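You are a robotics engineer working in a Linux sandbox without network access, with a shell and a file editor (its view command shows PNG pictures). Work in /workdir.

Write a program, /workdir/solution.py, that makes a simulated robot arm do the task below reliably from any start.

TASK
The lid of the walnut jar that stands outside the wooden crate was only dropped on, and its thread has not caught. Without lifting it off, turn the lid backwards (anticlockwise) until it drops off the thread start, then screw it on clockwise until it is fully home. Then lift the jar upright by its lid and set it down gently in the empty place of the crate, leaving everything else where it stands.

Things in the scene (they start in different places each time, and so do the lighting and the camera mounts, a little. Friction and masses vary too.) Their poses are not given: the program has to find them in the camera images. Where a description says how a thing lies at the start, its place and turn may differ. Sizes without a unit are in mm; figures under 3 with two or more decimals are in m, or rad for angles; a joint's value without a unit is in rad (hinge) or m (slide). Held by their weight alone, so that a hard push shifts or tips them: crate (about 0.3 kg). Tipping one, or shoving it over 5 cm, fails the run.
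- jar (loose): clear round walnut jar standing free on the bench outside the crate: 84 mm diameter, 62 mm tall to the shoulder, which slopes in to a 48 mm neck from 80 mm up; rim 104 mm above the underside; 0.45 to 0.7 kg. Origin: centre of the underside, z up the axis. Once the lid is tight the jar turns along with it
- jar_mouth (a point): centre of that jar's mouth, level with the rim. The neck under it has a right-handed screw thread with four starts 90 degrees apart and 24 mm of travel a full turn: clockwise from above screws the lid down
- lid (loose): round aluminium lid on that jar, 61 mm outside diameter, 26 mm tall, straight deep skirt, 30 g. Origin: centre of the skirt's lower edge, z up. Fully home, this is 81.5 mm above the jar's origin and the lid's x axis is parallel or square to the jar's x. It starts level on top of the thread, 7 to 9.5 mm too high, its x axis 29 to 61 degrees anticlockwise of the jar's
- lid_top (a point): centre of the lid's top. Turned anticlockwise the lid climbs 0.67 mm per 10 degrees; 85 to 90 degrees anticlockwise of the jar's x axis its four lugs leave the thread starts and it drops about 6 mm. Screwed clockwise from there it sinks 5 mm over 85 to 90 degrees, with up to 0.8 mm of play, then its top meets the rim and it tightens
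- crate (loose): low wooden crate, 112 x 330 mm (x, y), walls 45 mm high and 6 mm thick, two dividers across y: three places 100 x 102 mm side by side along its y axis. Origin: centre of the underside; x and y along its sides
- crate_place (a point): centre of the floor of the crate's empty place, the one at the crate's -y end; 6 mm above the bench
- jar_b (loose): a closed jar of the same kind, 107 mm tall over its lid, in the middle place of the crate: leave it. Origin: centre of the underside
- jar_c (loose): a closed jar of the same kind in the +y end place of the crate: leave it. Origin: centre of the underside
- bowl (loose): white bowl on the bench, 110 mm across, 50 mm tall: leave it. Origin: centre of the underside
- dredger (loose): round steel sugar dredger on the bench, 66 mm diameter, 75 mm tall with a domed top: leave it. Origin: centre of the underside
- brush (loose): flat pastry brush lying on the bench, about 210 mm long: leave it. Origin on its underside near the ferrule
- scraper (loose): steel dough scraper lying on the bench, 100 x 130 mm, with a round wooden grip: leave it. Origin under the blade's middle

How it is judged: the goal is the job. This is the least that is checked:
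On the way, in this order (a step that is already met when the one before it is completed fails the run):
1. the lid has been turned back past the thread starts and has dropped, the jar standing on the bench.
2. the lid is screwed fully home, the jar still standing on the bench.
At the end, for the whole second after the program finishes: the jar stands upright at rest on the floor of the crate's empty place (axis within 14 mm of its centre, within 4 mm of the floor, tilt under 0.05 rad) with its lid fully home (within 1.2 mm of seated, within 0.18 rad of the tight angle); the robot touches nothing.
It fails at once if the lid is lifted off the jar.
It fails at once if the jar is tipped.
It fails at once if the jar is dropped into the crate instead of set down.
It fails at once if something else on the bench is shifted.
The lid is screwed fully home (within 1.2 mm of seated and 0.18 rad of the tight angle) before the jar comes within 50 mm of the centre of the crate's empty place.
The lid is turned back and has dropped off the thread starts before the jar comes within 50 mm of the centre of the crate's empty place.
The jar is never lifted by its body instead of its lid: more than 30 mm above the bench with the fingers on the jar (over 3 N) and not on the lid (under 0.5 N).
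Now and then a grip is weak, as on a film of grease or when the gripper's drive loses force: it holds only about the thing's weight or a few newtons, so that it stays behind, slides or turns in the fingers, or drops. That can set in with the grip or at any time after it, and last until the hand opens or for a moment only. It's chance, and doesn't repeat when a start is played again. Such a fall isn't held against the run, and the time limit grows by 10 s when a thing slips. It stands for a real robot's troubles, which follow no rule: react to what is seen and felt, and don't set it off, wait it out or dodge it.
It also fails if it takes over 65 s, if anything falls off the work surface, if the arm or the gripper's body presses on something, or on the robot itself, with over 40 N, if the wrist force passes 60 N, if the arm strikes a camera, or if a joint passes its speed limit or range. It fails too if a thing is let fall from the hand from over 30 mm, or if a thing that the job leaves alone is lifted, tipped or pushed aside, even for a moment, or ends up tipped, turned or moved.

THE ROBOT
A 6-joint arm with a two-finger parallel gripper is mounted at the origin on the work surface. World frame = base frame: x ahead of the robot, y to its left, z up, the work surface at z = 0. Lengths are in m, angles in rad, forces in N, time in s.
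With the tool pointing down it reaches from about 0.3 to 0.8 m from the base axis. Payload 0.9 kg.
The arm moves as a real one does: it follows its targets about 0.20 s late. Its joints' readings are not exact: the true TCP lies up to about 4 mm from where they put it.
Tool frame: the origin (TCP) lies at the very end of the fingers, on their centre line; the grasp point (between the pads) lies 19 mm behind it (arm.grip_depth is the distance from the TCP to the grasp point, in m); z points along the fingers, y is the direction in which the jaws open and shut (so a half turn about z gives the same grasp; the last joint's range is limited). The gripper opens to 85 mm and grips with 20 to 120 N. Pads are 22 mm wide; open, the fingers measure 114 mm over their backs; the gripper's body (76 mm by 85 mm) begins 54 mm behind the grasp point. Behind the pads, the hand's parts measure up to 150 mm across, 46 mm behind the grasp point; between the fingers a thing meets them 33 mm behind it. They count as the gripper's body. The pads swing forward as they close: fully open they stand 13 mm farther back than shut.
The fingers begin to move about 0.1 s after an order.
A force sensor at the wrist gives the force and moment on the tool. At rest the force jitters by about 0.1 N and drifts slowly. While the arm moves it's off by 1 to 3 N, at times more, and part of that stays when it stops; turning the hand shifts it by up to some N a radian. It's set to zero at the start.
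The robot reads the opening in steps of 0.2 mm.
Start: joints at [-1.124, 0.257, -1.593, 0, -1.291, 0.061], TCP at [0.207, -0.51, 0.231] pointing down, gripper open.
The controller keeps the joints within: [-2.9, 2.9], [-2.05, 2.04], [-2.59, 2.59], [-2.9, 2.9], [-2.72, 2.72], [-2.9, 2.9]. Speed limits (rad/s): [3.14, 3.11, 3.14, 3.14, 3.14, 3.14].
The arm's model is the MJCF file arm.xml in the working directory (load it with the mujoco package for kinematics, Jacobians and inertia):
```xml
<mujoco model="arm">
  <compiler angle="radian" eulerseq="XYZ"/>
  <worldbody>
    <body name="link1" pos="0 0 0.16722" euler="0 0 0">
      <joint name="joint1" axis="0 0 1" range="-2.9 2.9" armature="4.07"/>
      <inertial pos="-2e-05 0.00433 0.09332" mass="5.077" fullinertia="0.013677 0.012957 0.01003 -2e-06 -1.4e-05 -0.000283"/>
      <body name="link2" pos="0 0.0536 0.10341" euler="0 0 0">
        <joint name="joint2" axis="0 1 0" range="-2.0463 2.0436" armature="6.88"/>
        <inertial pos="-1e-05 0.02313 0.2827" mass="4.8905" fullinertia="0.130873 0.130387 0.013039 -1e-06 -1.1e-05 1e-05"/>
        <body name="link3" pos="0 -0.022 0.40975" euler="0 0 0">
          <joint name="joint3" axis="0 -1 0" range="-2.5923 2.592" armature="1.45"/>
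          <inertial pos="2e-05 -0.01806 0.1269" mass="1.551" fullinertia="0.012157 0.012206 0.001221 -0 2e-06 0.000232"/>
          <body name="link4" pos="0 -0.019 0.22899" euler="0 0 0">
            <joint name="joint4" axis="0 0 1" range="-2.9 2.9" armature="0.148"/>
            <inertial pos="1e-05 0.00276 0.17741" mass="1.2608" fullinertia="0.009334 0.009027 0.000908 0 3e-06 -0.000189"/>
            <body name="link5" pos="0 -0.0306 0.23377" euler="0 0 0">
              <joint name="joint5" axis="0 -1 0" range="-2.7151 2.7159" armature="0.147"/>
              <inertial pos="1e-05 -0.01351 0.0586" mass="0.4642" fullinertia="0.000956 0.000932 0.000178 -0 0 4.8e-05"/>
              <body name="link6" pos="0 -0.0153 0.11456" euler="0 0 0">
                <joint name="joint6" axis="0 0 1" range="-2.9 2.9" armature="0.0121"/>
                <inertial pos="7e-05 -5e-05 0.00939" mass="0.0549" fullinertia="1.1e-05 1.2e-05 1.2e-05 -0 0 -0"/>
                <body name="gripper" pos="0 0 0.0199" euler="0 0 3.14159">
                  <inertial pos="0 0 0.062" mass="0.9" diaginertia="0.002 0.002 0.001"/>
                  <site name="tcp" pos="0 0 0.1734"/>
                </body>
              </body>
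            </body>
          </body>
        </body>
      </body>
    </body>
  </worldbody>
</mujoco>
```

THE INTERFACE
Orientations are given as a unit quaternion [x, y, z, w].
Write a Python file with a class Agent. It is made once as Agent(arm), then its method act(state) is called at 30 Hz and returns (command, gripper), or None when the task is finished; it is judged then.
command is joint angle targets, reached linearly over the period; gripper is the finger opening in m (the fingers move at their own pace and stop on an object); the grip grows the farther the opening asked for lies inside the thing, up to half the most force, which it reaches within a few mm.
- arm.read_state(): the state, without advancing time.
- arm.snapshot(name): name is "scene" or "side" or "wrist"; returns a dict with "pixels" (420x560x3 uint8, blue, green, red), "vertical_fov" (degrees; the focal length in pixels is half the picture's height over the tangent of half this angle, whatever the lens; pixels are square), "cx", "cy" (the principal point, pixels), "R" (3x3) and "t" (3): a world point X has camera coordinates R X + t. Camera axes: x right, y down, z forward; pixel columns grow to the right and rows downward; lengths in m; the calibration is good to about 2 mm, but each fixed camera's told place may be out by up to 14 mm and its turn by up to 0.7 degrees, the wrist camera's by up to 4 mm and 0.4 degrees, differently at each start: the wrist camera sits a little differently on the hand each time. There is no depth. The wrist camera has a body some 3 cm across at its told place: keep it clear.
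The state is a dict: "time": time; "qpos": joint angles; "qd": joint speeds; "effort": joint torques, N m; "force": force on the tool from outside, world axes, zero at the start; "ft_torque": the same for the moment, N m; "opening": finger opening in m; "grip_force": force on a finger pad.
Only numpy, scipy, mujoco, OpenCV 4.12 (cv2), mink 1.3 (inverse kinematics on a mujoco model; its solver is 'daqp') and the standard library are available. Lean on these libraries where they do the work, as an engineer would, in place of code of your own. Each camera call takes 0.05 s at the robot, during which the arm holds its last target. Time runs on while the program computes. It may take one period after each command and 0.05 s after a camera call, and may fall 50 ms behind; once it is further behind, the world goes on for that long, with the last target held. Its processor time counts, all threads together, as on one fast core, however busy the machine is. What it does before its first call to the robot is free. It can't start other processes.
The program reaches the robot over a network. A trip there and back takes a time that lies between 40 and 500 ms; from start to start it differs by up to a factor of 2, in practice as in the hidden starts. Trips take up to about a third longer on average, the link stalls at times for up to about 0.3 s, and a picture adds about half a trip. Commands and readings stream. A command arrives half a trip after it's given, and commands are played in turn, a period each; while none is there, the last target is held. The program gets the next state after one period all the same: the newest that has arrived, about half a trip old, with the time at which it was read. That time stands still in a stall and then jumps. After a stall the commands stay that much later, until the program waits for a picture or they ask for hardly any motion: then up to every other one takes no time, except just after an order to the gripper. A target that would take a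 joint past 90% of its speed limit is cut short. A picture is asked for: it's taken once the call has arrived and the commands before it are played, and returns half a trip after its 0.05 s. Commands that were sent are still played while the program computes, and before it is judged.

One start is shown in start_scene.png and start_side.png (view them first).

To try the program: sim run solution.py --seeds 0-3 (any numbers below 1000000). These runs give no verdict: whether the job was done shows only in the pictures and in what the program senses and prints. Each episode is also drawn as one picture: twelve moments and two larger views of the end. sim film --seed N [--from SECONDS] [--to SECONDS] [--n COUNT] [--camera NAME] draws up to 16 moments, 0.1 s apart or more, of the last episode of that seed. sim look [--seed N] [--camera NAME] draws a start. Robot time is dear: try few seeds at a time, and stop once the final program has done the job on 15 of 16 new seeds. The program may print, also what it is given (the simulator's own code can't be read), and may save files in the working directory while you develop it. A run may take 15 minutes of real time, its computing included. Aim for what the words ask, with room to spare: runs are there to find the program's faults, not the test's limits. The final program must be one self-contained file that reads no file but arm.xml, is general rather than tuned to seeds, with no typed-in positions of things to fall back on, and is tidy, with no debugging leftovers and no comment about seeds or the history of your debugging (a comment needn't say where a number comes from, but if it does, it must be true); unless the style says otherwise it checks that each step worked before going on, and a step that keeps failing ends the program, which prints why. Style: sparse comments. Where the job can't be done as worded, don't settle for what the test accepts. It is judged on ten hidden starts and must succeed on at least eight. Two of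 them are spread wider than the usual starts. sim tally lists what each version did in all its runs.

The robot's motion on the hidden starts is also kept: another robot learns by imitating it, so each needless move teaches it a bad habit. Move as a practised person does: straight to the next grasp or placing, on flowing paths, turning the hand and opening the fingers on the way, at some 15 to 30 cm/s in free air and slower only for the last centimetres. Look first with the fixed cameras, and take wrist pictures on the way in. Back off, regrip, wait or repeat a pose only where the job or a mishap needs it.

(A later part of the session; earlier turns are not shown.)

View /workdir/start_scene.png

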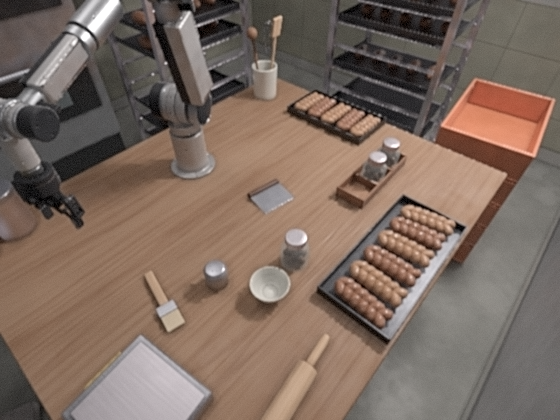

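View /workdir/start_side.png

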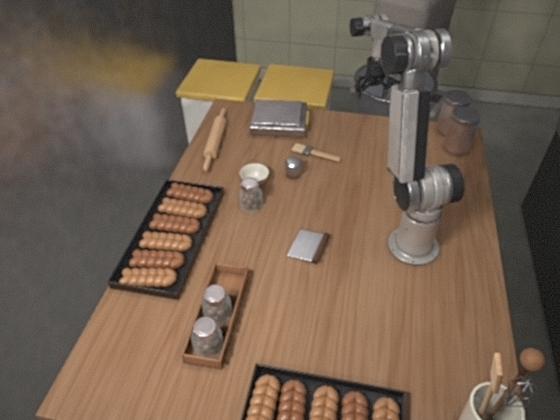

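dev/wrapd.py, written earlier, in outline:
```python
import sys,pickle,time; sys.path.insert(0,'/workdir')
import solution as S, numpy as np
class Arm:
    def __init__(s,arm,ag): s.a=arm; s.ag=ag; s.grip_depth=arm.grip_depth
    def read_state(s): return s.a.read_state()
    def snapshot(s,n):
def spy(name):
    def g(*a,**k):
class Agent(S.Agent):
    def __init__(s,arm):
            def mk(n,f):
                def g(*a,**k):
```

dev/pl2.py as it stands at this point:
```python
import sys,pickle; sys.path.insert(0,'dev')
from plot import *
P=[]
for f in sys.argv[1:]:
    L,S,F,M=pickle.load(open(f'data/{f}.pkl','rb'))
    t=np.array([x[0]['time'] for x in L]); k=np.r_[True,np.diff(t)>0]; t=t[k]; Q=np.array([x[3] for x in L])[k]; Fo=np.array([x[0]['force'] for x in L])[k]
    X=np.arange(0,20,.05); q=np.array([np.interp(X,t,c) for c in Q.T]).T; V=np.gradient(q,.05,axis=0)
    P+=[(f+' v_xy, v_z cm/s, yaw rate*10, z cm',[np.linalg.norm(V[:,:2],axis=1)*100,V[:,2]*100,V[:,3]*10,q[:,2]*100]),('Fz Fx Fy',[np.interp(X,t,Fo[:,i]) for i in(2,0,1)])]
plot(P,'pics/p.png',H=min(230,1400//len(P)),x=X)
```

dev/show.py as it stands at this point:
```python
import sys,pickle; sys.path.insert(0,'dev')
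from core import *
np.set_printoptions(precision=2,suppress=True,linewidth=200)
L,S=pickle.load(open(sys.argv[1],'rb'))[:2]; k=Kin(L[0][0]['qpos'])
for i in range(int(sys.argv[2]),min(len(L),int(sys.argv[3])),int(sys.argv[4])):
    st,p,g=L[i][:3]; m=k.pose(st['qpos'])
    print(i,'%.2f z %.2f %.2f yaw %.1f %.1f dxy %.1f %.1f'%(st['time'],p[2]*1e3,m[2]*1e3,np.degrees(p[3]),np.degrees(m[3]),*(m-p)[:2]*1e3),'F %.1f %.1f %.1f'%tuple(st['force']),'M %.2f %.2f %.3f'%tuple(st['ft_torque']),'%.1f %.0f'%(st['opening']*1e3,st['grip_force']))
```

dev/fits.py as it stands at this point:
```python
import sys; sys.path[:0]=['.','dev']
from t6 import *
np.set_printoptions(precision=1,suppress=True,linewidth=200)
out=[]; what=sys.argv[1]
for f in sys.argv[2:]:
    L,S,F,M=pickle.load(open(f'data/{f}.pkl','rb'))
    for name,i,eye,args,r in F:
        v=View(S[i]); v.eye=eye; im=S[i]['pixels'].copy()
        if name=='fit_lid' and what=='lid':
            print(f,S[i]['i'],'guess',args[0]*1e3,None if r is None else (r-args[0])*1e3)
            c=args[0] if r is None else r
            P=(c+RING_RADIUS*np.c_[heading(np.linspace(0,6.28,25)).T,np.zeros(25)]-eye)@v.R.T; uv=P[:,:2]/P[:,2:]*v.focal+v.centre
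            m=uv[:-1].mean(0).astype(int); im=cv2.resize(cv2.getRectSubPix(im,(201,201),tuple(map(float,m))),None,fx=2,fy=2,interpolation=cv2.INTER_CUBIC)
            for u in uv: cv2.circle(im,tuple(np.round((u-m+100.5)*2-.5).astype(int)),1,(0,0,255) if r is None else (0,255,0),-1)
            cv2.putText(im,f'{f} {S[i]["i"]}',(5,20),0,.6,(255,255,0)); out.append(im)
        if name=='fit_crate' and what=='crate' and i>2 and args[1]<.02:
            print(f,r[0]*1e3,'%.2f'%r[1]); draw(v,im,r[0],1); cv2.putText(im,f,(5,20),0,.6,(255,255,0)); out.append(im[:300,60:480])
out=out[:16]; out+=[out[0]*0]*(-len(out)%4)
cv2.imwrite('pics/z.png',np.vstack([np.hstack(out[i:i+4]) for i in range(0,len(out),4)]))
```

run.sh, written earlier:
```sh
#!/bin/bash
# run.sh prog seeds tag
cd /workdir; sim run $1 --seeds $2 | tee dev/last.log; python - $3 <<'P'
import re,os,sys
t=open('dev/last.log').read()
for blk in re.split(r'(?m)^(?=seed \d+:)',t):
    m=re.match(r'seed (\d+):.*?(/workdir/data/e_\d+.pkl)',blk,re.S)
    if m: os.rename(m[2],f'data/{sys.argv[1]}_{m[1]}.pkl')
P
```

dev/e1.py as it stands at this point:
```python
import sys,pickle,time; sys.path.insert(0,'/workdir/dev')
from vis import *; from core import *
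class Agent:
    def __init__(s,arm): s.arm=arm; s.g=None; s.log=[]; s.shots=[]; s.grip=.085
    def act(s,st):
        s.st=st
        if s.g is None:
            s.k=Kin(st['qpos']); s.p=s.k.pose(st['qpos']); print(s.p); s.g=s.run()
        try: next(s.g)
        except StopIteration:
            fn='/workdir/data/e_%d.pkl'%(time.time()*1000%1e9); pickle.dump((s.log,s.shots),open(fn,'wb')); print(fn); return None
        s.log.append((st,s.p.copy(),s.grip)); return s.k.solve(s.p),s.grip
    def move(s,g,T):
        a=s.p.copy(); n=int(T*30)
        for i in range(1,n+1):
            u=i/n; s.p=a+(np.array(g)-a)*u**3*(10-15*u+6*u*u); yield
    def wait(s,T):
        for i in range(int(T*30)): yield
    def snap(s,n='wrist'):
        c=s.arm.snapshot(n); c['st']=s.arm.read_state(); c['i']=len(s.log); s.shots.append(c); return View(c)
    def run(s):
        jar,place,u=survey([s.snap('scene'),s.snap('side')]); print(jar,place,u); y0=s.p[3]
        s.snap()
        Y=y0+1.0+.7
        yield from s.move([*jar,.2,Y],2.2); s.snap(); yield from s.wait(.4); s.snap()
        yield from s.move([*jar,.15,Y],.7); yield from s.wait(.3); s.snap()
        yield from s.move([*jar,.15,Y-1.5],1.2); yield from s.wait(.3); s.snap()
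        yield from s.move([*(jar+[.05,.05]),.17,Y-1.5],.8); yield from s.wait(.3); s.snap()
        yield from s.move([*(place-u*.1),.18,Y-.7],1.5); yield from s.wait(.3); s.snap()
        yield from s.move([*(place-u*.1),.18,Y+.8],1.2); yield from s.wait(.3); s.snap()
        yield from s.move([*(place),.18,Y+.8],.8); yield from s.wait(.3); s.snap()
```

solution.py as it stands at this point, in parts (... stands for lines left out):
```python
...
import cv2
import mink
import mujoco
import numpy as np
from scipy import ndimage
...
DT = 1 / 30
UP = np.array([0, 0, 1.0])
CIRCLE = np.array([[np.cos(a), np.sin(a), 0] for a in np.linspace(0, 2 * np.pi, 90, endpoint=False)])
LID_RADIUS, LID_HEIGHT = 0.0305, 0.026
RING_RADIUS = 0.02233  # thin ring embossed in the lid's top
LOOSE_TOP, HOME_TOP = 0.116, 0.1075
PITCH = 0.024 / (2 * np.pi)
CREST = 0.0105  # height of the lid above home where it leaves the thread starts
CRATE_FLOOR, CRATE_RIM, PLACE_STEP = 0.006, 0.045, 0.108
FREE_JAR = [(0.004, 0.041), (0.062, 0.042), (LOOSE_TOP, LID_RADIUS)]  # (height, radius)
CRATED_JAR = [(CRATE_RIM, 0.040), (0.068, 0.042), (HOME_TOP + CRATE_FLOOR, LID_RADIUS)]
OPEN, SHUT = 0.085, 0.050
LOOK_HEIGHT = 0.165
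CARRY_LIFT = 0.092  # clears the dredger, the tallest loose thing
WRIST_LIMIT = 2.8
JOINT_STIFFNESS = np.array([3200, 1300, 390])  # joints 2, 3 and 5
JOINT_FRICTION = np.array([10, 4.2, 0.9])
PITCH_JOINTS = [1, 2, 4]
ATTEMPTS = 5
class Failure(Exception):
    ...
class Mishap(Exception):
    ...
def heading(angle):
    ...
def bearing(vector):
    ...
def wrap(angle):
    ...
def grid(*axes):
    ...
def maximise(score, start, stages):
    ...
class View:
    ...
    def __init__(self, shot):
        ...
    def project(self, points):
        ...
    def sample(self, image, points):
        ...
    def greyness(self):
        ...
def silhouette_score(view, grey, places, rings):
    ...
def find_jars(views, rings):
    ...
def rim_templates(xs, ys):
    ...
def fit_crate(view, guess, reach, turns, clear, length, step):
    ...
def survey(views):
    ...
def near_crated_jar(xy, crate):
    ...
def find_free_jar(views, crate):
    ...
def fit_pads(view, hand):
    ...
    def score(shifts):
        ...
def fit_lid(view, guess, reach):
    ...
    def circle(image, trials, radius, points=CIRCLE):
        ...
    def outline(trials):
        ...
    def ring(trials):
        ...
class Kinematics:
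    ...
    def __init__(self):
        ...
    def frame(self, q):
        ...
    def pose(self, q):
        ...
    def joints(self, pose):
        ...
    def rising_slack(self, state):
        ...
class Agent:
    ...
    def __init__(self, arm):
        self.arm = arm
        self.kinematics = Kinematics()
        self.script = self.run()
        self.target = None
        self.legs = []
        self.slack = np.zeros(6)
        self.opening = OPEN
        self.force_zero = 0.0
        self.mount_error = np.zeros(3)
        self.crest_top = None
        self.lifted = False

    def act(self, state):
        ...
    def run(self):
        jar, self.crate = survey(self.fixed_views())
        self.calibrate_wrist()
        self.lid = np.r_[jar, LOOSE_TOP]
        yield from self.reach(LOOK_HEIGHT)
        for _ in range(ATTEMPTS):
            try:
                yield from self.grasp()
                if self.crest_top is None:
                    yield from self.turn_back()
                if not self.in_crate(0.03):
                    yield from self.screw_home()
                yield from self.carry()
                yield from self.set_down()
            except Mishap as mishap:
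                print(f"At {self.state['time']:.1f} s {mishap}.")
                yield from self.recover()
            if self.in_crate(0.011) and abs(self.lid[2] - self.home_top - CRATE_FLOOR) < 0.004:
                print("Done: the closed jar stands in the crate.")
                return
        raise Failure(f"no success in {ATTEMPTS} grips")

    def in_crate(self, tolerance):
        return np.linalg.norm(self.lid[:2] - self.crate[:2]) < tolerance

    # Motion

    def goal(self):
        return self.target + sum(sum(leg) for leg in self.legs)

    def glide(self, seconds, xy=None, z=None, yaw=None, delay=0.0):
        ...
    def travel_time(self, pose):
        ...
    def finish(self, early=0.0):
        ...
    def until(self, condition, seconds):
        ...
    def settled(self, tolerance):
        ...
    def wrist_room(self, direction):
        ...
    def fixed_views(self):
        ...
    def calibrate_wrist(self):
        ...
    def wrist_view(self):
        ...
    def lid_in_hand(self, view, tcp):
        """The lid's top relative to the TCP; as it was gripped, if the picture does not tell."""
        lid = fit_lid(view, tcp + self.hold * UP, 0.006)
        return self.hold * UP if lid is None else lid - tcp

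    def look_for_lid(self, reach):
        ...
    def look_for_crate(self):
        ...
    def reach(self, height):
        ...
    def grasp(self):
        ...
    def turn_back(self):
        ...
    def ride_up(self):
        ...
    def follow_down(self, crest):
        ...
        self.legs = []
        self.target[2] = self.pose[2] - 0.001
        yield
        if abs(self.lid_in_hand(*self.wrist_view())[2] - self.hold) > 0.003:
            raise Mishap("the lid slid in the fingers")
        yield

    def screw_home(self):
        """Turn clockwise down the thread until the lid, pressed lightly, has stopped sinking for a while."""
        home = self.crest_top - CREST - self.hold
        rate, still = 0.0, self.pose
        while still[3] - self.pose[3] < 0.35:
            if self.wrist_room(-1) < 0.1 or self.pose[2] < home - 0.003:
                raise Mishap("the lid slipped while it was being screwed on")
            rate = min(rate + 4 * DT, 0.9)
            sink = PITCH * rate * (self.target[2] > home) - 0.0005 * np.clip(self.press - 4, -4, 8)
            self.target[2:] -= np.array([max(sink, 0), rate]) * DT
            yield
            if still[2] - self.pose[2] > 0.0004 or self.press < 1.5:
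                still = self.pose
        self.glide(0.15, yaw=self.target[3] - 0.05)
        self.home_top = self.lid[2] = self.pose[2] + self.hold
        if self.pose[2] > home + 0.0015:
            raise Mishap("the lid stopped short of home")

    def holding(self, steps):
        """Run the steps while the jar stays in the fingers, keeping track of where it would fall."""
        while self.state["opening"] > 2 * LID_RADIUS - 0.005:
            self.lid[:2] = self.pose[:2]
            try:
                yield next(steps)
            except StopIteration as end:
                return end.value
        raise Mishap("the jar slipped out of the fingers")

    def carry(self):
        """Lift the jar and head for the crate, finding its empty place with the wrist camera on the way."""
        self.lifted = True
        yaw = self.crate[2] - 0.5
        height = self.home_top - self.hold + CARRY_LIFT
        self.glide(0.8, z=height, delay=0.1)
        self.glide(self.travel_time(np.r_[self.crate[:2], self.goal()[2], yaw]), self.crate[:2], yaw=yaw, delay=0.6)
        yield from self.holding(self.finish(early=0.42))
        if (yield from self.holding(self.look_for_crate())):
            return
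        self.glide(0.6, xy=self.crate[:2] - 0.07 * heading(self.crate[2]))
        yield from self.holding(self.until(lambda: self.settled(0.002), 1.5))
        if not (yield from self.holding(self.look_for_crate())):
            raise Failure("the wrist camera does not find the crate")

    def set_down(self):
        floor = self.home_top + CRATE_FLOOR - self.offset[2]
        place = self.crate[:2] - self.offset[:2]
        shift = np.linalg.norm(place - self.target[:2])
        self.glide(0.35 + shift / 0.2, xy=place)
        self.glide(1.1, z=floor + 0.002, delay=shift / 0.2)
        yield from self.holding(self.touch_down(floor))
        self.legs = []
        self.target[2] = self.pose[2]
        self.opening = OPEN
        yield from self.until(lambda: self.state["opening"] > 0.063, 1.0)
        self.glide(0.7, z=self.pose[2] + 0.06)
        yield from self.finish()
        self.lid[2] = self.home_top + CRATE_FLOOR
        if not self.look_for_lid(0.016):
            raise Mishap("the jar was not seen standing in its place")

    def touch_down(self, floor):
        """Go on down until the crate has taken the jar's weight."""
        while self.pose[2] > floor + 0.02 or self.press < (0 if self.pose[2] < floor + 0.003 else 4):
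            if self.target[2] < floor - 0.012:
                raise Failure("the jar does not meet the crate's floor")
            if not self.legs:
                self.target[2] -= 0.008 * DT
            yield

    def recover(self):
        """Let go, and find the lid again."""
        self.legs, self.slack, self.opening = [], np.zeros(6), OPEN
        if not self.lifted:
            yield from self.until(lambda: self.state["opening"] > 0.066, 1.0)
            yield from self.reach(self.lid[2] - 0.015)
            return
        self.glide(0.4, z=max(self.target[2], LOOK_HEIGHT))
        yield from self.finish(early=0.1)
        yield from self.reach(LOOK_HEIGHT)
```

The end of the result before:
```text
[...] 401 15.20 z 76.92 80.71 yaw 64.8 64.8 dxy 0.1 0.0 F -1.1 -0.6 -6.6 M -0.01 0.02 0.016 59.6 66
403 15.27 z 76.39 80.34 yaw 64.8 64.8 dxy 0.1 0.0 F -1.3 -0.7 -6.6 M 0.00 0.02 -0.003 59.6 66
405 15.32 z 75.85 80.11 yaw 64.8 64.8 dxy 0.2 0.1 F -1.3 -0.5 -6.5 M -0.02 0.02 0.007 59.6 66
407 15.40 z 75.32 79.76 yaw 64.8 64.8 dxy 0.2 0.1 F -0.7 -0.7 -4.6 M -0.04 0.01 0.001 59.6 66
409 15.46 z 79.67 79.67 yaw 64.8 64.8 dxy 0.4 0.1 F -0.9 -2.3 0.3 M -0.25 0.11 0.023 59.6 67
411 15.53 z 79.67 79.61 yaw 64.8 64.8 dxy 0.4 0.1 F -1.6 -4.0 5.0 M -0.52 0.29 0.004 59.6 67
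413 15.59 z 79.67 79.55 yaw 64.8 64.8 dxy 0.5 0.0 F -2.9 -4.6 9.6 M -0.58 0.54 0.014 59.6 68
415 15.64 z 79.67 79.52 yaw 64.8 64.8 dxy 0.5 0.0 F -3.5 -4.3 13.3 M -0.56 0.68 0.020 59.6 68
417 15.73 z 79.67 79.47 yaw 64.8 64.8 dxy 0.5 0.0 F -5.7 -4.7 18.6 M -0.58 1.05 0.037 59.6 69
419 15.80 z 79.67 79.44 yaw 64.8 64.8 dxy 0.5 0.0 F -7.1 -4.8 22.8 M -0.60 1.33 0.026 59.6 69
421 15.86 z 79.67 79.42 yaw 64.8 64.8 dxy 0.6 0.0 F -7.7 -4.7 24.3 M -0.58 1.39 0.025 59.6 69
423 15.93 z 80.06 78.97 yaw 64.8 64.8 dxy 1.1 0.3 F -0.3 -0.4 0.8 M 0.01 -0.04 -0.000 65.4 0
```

```bash
cd /workdir; python - <<'E'
s=open('solution.py').read()
def rep(a,b):
    global s
    assert s.count(a)==1,a
    s=s.replace(a,b)
rep("""                if not self.in_crate(0.03):
                    yield from self.screw_home()
""","""                yield from self.screw_home()
""")
rep("""            if self.in_crate(0.011) and abs(self.lid[2] - self.home_top - CRATE_FLOOR) < 0.004:
""","""            if self.in_place():
""")
rep("""    def in_crate(self, tolerance):
        return np.linalg.norm(self.lid[:2] - self.crate[:2]) < tolerance
""","""    def in_place(self):
        return (self.home_top is not None and np.linalg.norm(self.lid[:2] - self.crate[:2]) < 0.014
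                and abs(self.lid[2] - self.home_top - CRATE_FLOOR) < 0.004)
""")
rep("        self.crest_top = None\n","        self.crest_top = None\n        self.home_top = None\n")
a=s.index("    def screw_home"); b=s.index("    def holding")
s=s[:a]+'''    def screw_home(self):
        """Turn clockwise down the thread until the lid, pressed lightly, has stopped sinking for a while."""
        home = self.crest_top - CREST - self.hold if self.home_top is None else self.pose[2]
        rate, still = 0.0, self.pose
        while still[3] - self.pose[3] < 0.35:
            if self.wrist_room(-1) < 0.1 or self.pose[2] < home - 0.003:
                raise Mishap("the lid slipped while it was being screwed on")
            running = self.target[2] > home - 0.0008
            rate += np.clip((0.9 if running else 0.6) - rate, -1 * DT, 4 * DT)
            sink = PITCH * rate * running - 0.0005 * np.clip(self.press - 4, -4, 8)
            self.target[2:] -= np.array([max(sink, 0), rate]) * DT
            yield
            if still[2] - self.pose[2] > 0.0004 or self.press < 1.5:
                still = self.pose
        self.glide(0.15, yaw=self.target[3] - 0.04)
        self.lid[2] = self.pose[2] + self.hold
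        if self.pose[2] > home + 0.0018:
            raise Mishap("the lid stopped short of home")
        self.home_top = self.lid[2]

'''+s[b:]
rep("early=0.42","early=0.36")
rep("""        \"\"\"The lid's top relative to the TCP; as it was gripped, if the picture does not tell.\"\"\"
        lid = fit_lid(view, tcp + self.hold * UP, 0.006)
        return self.hold * UP if lid is None else lid - tcp
""","""        \"\"\"The lid's top relative to the TCP: as it was gripped, unless the picture shows that it slid.\"\"\"
        gripped = self.hold * UP
        lid = fit_lid(view, tcp + gripped, 0.006)
        return gripped if lid is None or np.linalg.norm(lid - tcp - gripped) < 0.0025 else lid - tcp
""")
rep("z=floor + 0.002, delay","z=floor, delay")
a=s.index("    def touch_down"); b=s.index("    def recover")
s=s[:a]+'''    def touch_down(self, floor):
        """Go on down, the target never far ahead at the end, until the crate has taken the jar's weight."""
        for _ in range(round(6 / DT)):
            height = self.pose[2] - floor
            if height < 0.02 and self.press > (-1 if height < 0.003 else 4):
                return
            if not self.legs and self.pose[2] - self.target[2] < 0.0015:
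                self.target[2] -= 0.006 * DT
            yield
        raise Failure("the jar does not come to rest on the crate's floor")

'''+s[b:]
open('solution.py','w').write(s)
E
cat > dev/inj.py <<'E'
import sys; sys.path.insert(0,'/workdir/dev')
import wrapd, numpy as np
# which fault: picked from the jar's place so that each start gets one
PLAN=eval(open('/workdir/dev/plan.txt').read())
class Agent(wrapd.Agent):
    def act(s,st):
        r=super().act(st)
        if r is None: return r
        if not hasattr(s,'plan'): s.plan=min(PLAN,key=lambda p:np.linalg.norm(s.lid[:2]-p[0])); print('inject',s.plan)
        _,name,n0,n,w=s.plan; m=[x[1] for x in s.marks if x[0]==name]
        if m and m[0]+n0<=len(s.log)<m[0]+n0+n and r[1]<.06: return r[0],w
        return r
E
cat > dev/plan.txt <<'E'
[([.56,-.178],'carry',55,5,.066),([.518,-.22],'carry',0,14,.064),([.609,-.409],'screw_home',35,40,.0625),([.546,-.073],'set_down',28,5,.066)]
E
dev/run.sh dev/inj.py 6-9 i; python dev/pl2.py i_6 i_7 i_8 i_9
```

```text
seed 6: ran (18.15 s, 0.17 s of it while the program computed)
  peaks (forces smoothed over 0.04 s; joint_speed as a share of its limit): {'wrist_N': 13.66, 'joint_speed': 0.28}
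  printed:
    inject ([0.56, -0.178], 'carry', 55, 5, 0.066)
    At 13.4 s the jar slipped out of the fingers.
    Stopped: the wrist camera finds no upright jar.
    reach@0/0.0 grasp@69/3.0 turn_back@118/5.1 screw_home@202/8.1 carry@285/10.8 set_down@344/13.1 recover@353/13.4 reach@362/13.7
    {'crest_top': np.float64(0.1146), 'home_top': np.float64(0.1042), 'hold': np.float64(0.0312), 'offset': array([0.    , 0.    , 0.0312]), 'crate': array([0.4505, 0.1098, 1.4858])}
    /workdir/data/e_219319601146.pkl
seed 7: ran (22.4 s, 0.2 s of it while the program computed)
  peaks (forces smoothed over 0.04 s; joint_speed as a share of its limit): {'wrist_N': 21.88, 'joint_speed': 0.28}
  printed:
    inject ([0.518, -0.22], 'carry', 0, 14, 0.064)
    At 10.8 s the jar slipped out of the fingers.
    Done: the closed jar stands in the crate.
    reach@0/0.0 grasp@61/2.8 turn_back@110/4.8 screw_home@180/7.3 carry@261/10.0 recover@283/10.8 reach@292/11.1 grasp@300/11.3 screw_home@351/13.5 carry@376/14.3 set_down@453/17.1
    {'crest_top': np.float64(0.1165), 'home_top': np.float64(0.1085), 'hold': np.float64(0.0311), 'offset': array([-0.0007, -0.0009,  0.0275]), 'crate': array([0.5618, 0.2178, 1.4111])}
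    /workdir/data/e_219328097328.pkl
seed 8: ran (23.62 s, 0.31 s of it while the program computed)
  peaks (forces smoothed over 0.04 s; joint_speed as a share of its limit): {'wrist_N': 14.78, 'joint_speed': 0.34}
  printed:
    inject ([0.609, -0.409], 'screw_home', 35, 40, 0.0625)
    At 11.4 s the lid slipped while it was being screwed on.
    Done: the closed jar stands in the crate.
    reach@0/0.0 grasp@60/2.9 turn_back@110/5.0 screw_home@185/7.7 recover@295/11.4 reach@309/11.9 grasp@333/12.7 screw_home@371/14.3 carry@397/15.2 set_down@497/18.8
    {'crest_top': np.float64(0.1167), 'home_top': np.float64(0.1072), 'hold': np.float64(0.0312), 'offset': array([0.    , 0.    , 0.0312]), 'crate': array([0.5691, 0.2836, 1.7445])}
    /workdir/data/e_219339419768.pkl
seed 9: stopped at 13.68 s: the force at the wrist passed 60 N (13.68 s, 0.47 s of it while the program computed)
  peaks (forces smoothed over 0.04 s; joint_speed as a share of its limit): {'wrist_N': 60.28, 'joint_speed': 0.37}
  printed:
    inject ([0.546, -0.073], 'set_down', 28, 5, 0.066)
seed 6 drawn, picture: /workdir/pics/film_32_6.png
seed 7 drawn, picture: /workdir/pics/film_32_7.png
seed 8 drawn, picture: /workdir/pics/film_32_8.png
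seed 9 drawn, picture: /workdir/pics/film_32_9.png
4 run
Traceback (most recent call last):
  File "/workdir/dev/pl2.py", line 5, in <module>
    L,S,F,M=pickle.load(open(f'data/{f}.pkl','rb'))
                        ~~~~^^^^^^^^^^^^^^^^^^^^^^
FileNotFoundError: [Errno 2] No such file or directory: 'data/i_9.pkl'
```

View /workdir/pics/film_32_6.png

```bash
cd /workdir; sim film --seed 9 --from 12.2 --to 13.7 --n 16 --camera wrist; python dev/show.py data/i_7.pkl 258 400 3; python dev/fits.py lid i_7 i_8
```

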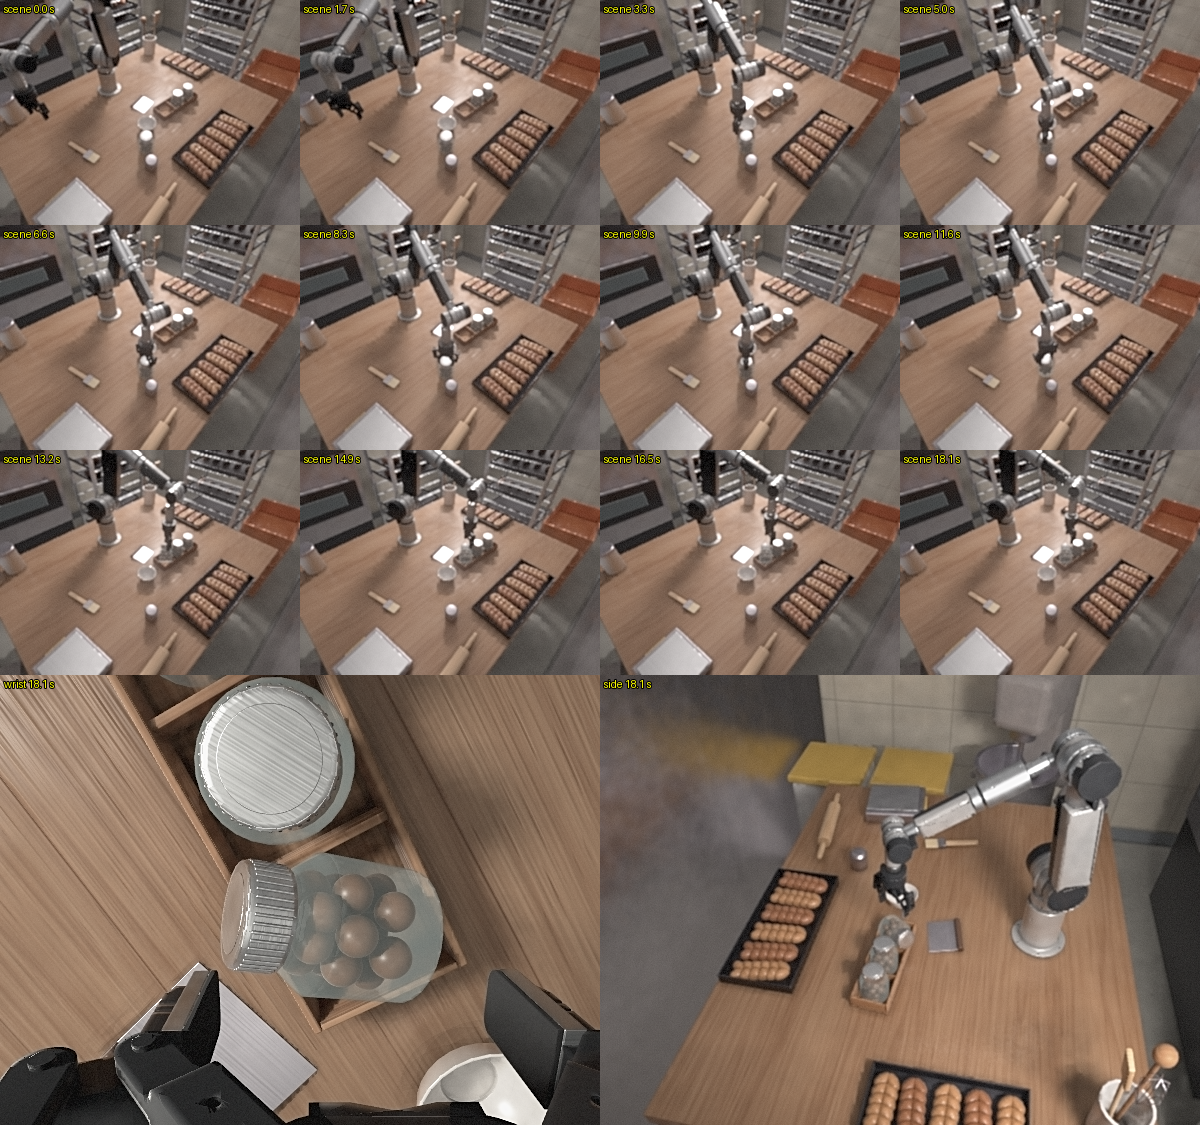

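```text
picture: /workdir/pics/part_0_9.png
258 9.93 z 73.84 74.92 yaw -26.1 -13.7 dxy 1.1 0.0 F -0.6 -0.8 4.8 M -0.14 0.14 0.176 59.6 65
261 10.03 z 73.84 74.92 yaw -28.7 -17.5 dxy 1.1 0.0 F -1.3 0.8 4.6 M -0.13 0.16 0.177 59.6 65
264 10.12 z 74.31 74.92 yaw -30.7 -20.7 dxy 1.1 0.0 F -0.3 0.5 4.6 M -0.16 0.17 0.159 59.6 65
267 10.22 z 80.73 74.92 yaw -30.7 -23.8 dxy 1.1 0.0 F -1.2 0.5 4.4 M -0.19 0.19 0.167 59.6 65
270 10.31 z 92.97 74.24 yaw -30.7 -26.5 dxy 0.5 0.3 F -1.3 1.5 -1.1 M 0.02 0.04 0.013 63.8 0
273 10.42 z 108.85 74.04 yaw -30.7 -28.8 dxy 0.3 0.3 F -1.0 0.4 0.5 M 0.00 0.01 0.010 64.0 0
276 10.52 z 126.18 74.91 yaw -30.7 -29.8 dxy -1.7 1.1 F -0.7 0.1 -0.3 M 0.00 0.01 0.026 64.0 0
279 10.61 z 142.78 82.29 yaw -30.6 -30.3 dxy -3.0 1.2 F -1.2 -0.0 0.2 M 0.02 0.02 -0.002 64.0 0
282 10.72 z 156.48 98.92 yaw -29.8 -30.5 dxy -1.8 -4.0 F -1.3 3.7 -1.7 M 0.20 -0.07 0.024 60.4 2
285 10.82 z 157.81 116.17 yaw -29.8 -30.6 dxy -0.8 -4.5 F -1.5 1.4 0.7 M 0.02 0.01 -0.004 50.2 0
288 10.93 z 160.74 133.82 yaw -29.8 -30.6 dxy -0.6 -4.5 F 0.6 0.7 -0.8 M 0.02 0.00 -0.002 50.0 0
291 11.03 z 163.67 146.95 yaw -29.8 -30.4 dxy -0.7 -4.0 F 0.8 1.1 1.1 M 0.02 0.03 0.015 54.6 0
294 11.13 z 165.00 154.41 yaw -29.8 -30.1 dxy -0.2 -1.7 F -0.9 0.9 -0.5 M 0.02 0.01 0.018 70.2 0
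297 11.22 z 165.00 157.67 yaw -29.8 -30.0 dxy 0.4 0.9 F -1.6 0.2 -0.1 M 0.03 0.03 0.006 81.2 0
300 11.32 z 164.67 161.15 yaw -29.8 -29.9 dxy 1.1 2.9 F -0.7 0.3 0.2 M 0.01 0.01 0.013 85.0 0
303 11.87 z 160.11 164.87 yaw -29.8 -29.7 dxy -0.2 1.4 F -0.8 0.6 -0.1 M 0.02 0.02 0.001 85.0 0
306 11.93 z 151.21 164.90 yaw -29.8 -29.7 dxy -1.3 1.1 F -0.4 0.5 -0.0 M 0.01 0.01 0.005 85.0 0
309 12.08 z 139.27 164.91 yaw -29.8 -29.8 dxy -2.2 0.4 F -0.5 0.5 -0.2 M 0.01 0.01 -0.006 85.0 0
312 12.18 z 125.59 164.85 yaw -29.8 -29.8 dxy -1.3 -0.2 F -1.0 0.8 0.3 M 0.01 0.03 0.013 85.0 0
315 12.28 z 111.48 160.42 yaw -29.8 -29.8 dxy 1.1 -1.1 F -0.1 0.8 0.7 M 0.02 0.01 0.011 85.0 0
318 12.37 z 98.24 151.41 yaw -29.8 -29.8 dxy 1.0 -1.0 F -0.6 1.1 0.0 M 0.02 0.01 0.008 85.0 0
321 12.47 z 87.17 136.88 yaw -29.8 -29.8 dxy 0.4 -0.8 F -1.5 -0.2 0.5 M 0.02 0.03 0.004 85.0 0
324 12.58 z 79.57 121.74 yaw -29.8 -29.8 dxy 0.1 -0.7 F -0.4 -0.7 -1.3 M 0.01 0.01 0.008 85.0 0
327 12.68 z 76.75 108.17 yaw -29.8 -29.8 dxy -0.1 -0.6 F -0.2 1.3 -0.1 M 0.02 0.02 0.016 85.0 0
330 12.77 z 76.75 97.86 yaw -29.8 -29.8 dxy -0.2 -0.6 F -1.0 0.8 -0.0 M 0.01 0.02 0.003 85.0 0
333 12.88 z 76.75 87.06 yaw -29.8 -29.8 dxy -0.4 -0.5 F -1.7 1.2 -0.4 M 0.02 0.01 0.003 85.0 0
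336 12.97 z 76.75 80.92 yaw -29.8 -29.8 dxy -0.5 -0.5 F -0.7 1.1 0.0 M 0.02 0.03 0.016 85.0 0
339 13.07 z 76.75 78.44 yaw -29.8 -29.8 dxy -0.3 -0.6 F -0.6 0.3 0.1 M 0.00 0.01 0.006 85.0 0
342 13.18 z 76.75 77.67 yaw -29.8 -29.8 dxy -0.1 -0.6 F -0.7 0.6 0.0 M 0.01 0.02 -0.003 85.0 0
345 13.28 z 76.75 77.39 yaw -29.8 -29.8 dxy -0.0 -0.6 F -0.5 0.5 -0.0 M 0.02 0.01 -0.006 80.6 0
348 13.37 z 76.75 77.16 yaw -29.8 -29.8 dxy -0.0 -0.5 F -0.6 0.2 0.2 M 0.02 0.01 0.025 68.2 0
351 13.48 z 76.75 77.35 yaw -30.0 -29.8 dxy -0.1 -0.7 F -6.9 1.6 21.2 M 0.32 1.09 0.005 59.6 62
354 13.57 z 76.75 77.35 yaw -32.3 -29.8 dxy -0.1 -0.7 F -6.9 1.6 21.1 M 0.26 1.10 0.009 59.6 62
357 13.68 z 76.75 77.35 yaw -36.9 -29.8 dxy -0.1 -0.7 F -6.9 1.4 21.0 M 0.27 1.08 0.033 59.6 62
360 13.78 z 76.75 77.36 yaw -42.0 -30.2 dxy -0.1 -0.8 F -5.8 0.7 20.0 M 0.16 0.93 0.277 59.6 62
363 13.88 z 76.75 77.37 yaw -47.2 -32.0 dxy 0.0 -0.8 F -2.6 0.4 16.2 M -0.01 0.25 0.350 59.6 61
366 13.97 z 76.75 77.37 yaw -52.3 -35.4 dxy 0.1 -0.8 F -0.6 0.2 15.6 M 0.00 0.06 0.342 59.6 61
369 14.07 z 76.75 77.37 yaw -57.5 -39.8 dxy 0.2 -0.8 F -1.3 -0.2 15.9 M -0.05 0.06 0.328 59.6 61
372 14.18 z 76.75 77.37 yaw -62.6 -44.6 dxy 0.2 -0.7 F -0.5 0.2 16.4 M -0.05 0.04 0.331 59.6 61
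375 14.28 z 76.75 77.37 yaw -67.8 -49.6 dxy 0.2 -0.7 F -1.1 0.0 16.1 M -0.05 0.08 0.327 59.6 61
378 14.38 z 76.75 77.37 yaw -69.7 -54.7 dxy 0.2 -0.7 F 0.5 0.1 15.7 M -0.07 0.11 0.317 59.6 61
381 14.48 z 80.73 77.37 yaw -70.1 -60.3 dxy 0.2 -0.7 F -0.9 -0.3 15.4 M -0.07 0.15 0.325 59.6 61
384 14.57 z 91.22 77.37 yaw -70.1 -64.3 dxy 0.2 -0.7 F 0.1 0.4 15.7 M -0.09 0.17 0.323 59.6 61
387 14.66 z 106.06 77.37 yaw -70.1 -66.9 dxy 0.2 -0.7 F -0.7 0.2 15.7 M -0.10 0.20 0.328 59.6 61
390 14.77 z 123.06 77.58 yaw -70.1 -68.8 dxy -0.1 -0.5 F 1.7 -2.7 -0.1 M -0.48 -0.22 0.054 59.6 64
393 14.88 z 140.06 81.64 yaw -70.1 -69.6 dxy -4.5 1.1 F -1.2 1.2 -7.8 M 0.08 0.20 -0.012 59.4 66
396 14.97 z 154.90 95.33 yaw -69.4 -69.9 dxy -3.7 -2.0 F -0.2 -1.4 -6.5 M -0.01 -0.02 0.002 59.4 66
399 15.06 z 165.39 110.57 yaw -67.3 -70.0 dxy -2.3 -10.4 F 1.3 -0.7 -5.7 M -0.01 -0.03 0.004 59.4 66
i_7 61 guess [ 518. -220.  116.] [-0.2 -1.9 -9.9]
i_7 179 guess [ 519.5 -222.3  112.1] [-0.  -0.2  0.1]
i_7 300 guess [ 517.8 -221.9  106.1] [ 44.8 440.4   8.4]
i_7 450 guess [559.9 154.2 203.8] [-0.7 -0.9 -3.5]
i_7 563 guess [562.7 218.6 114.5] [-0.1 -0.5 -2.4]
i_8 60 guess [ 609. -409.  116.] [-7.4 22.2 -3.5]
i_8 184 guess [ 601.8 -386.8  112.5] [-0.1 -0.8 -0.1]
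i_8 333 guess [ 601.6 -386.8  112.5] [-32.4 670.3   0.7]
i_8 494 guess [589.1 189.2 202.3] [-0.4 -1.1 -1.9]
i_8 594 guess [569.2 283.5 113.2] [-0.2 -0.5 -0.6]
```

View /workdir/pics/part_0_9.png

View /workdir/pics/z.png

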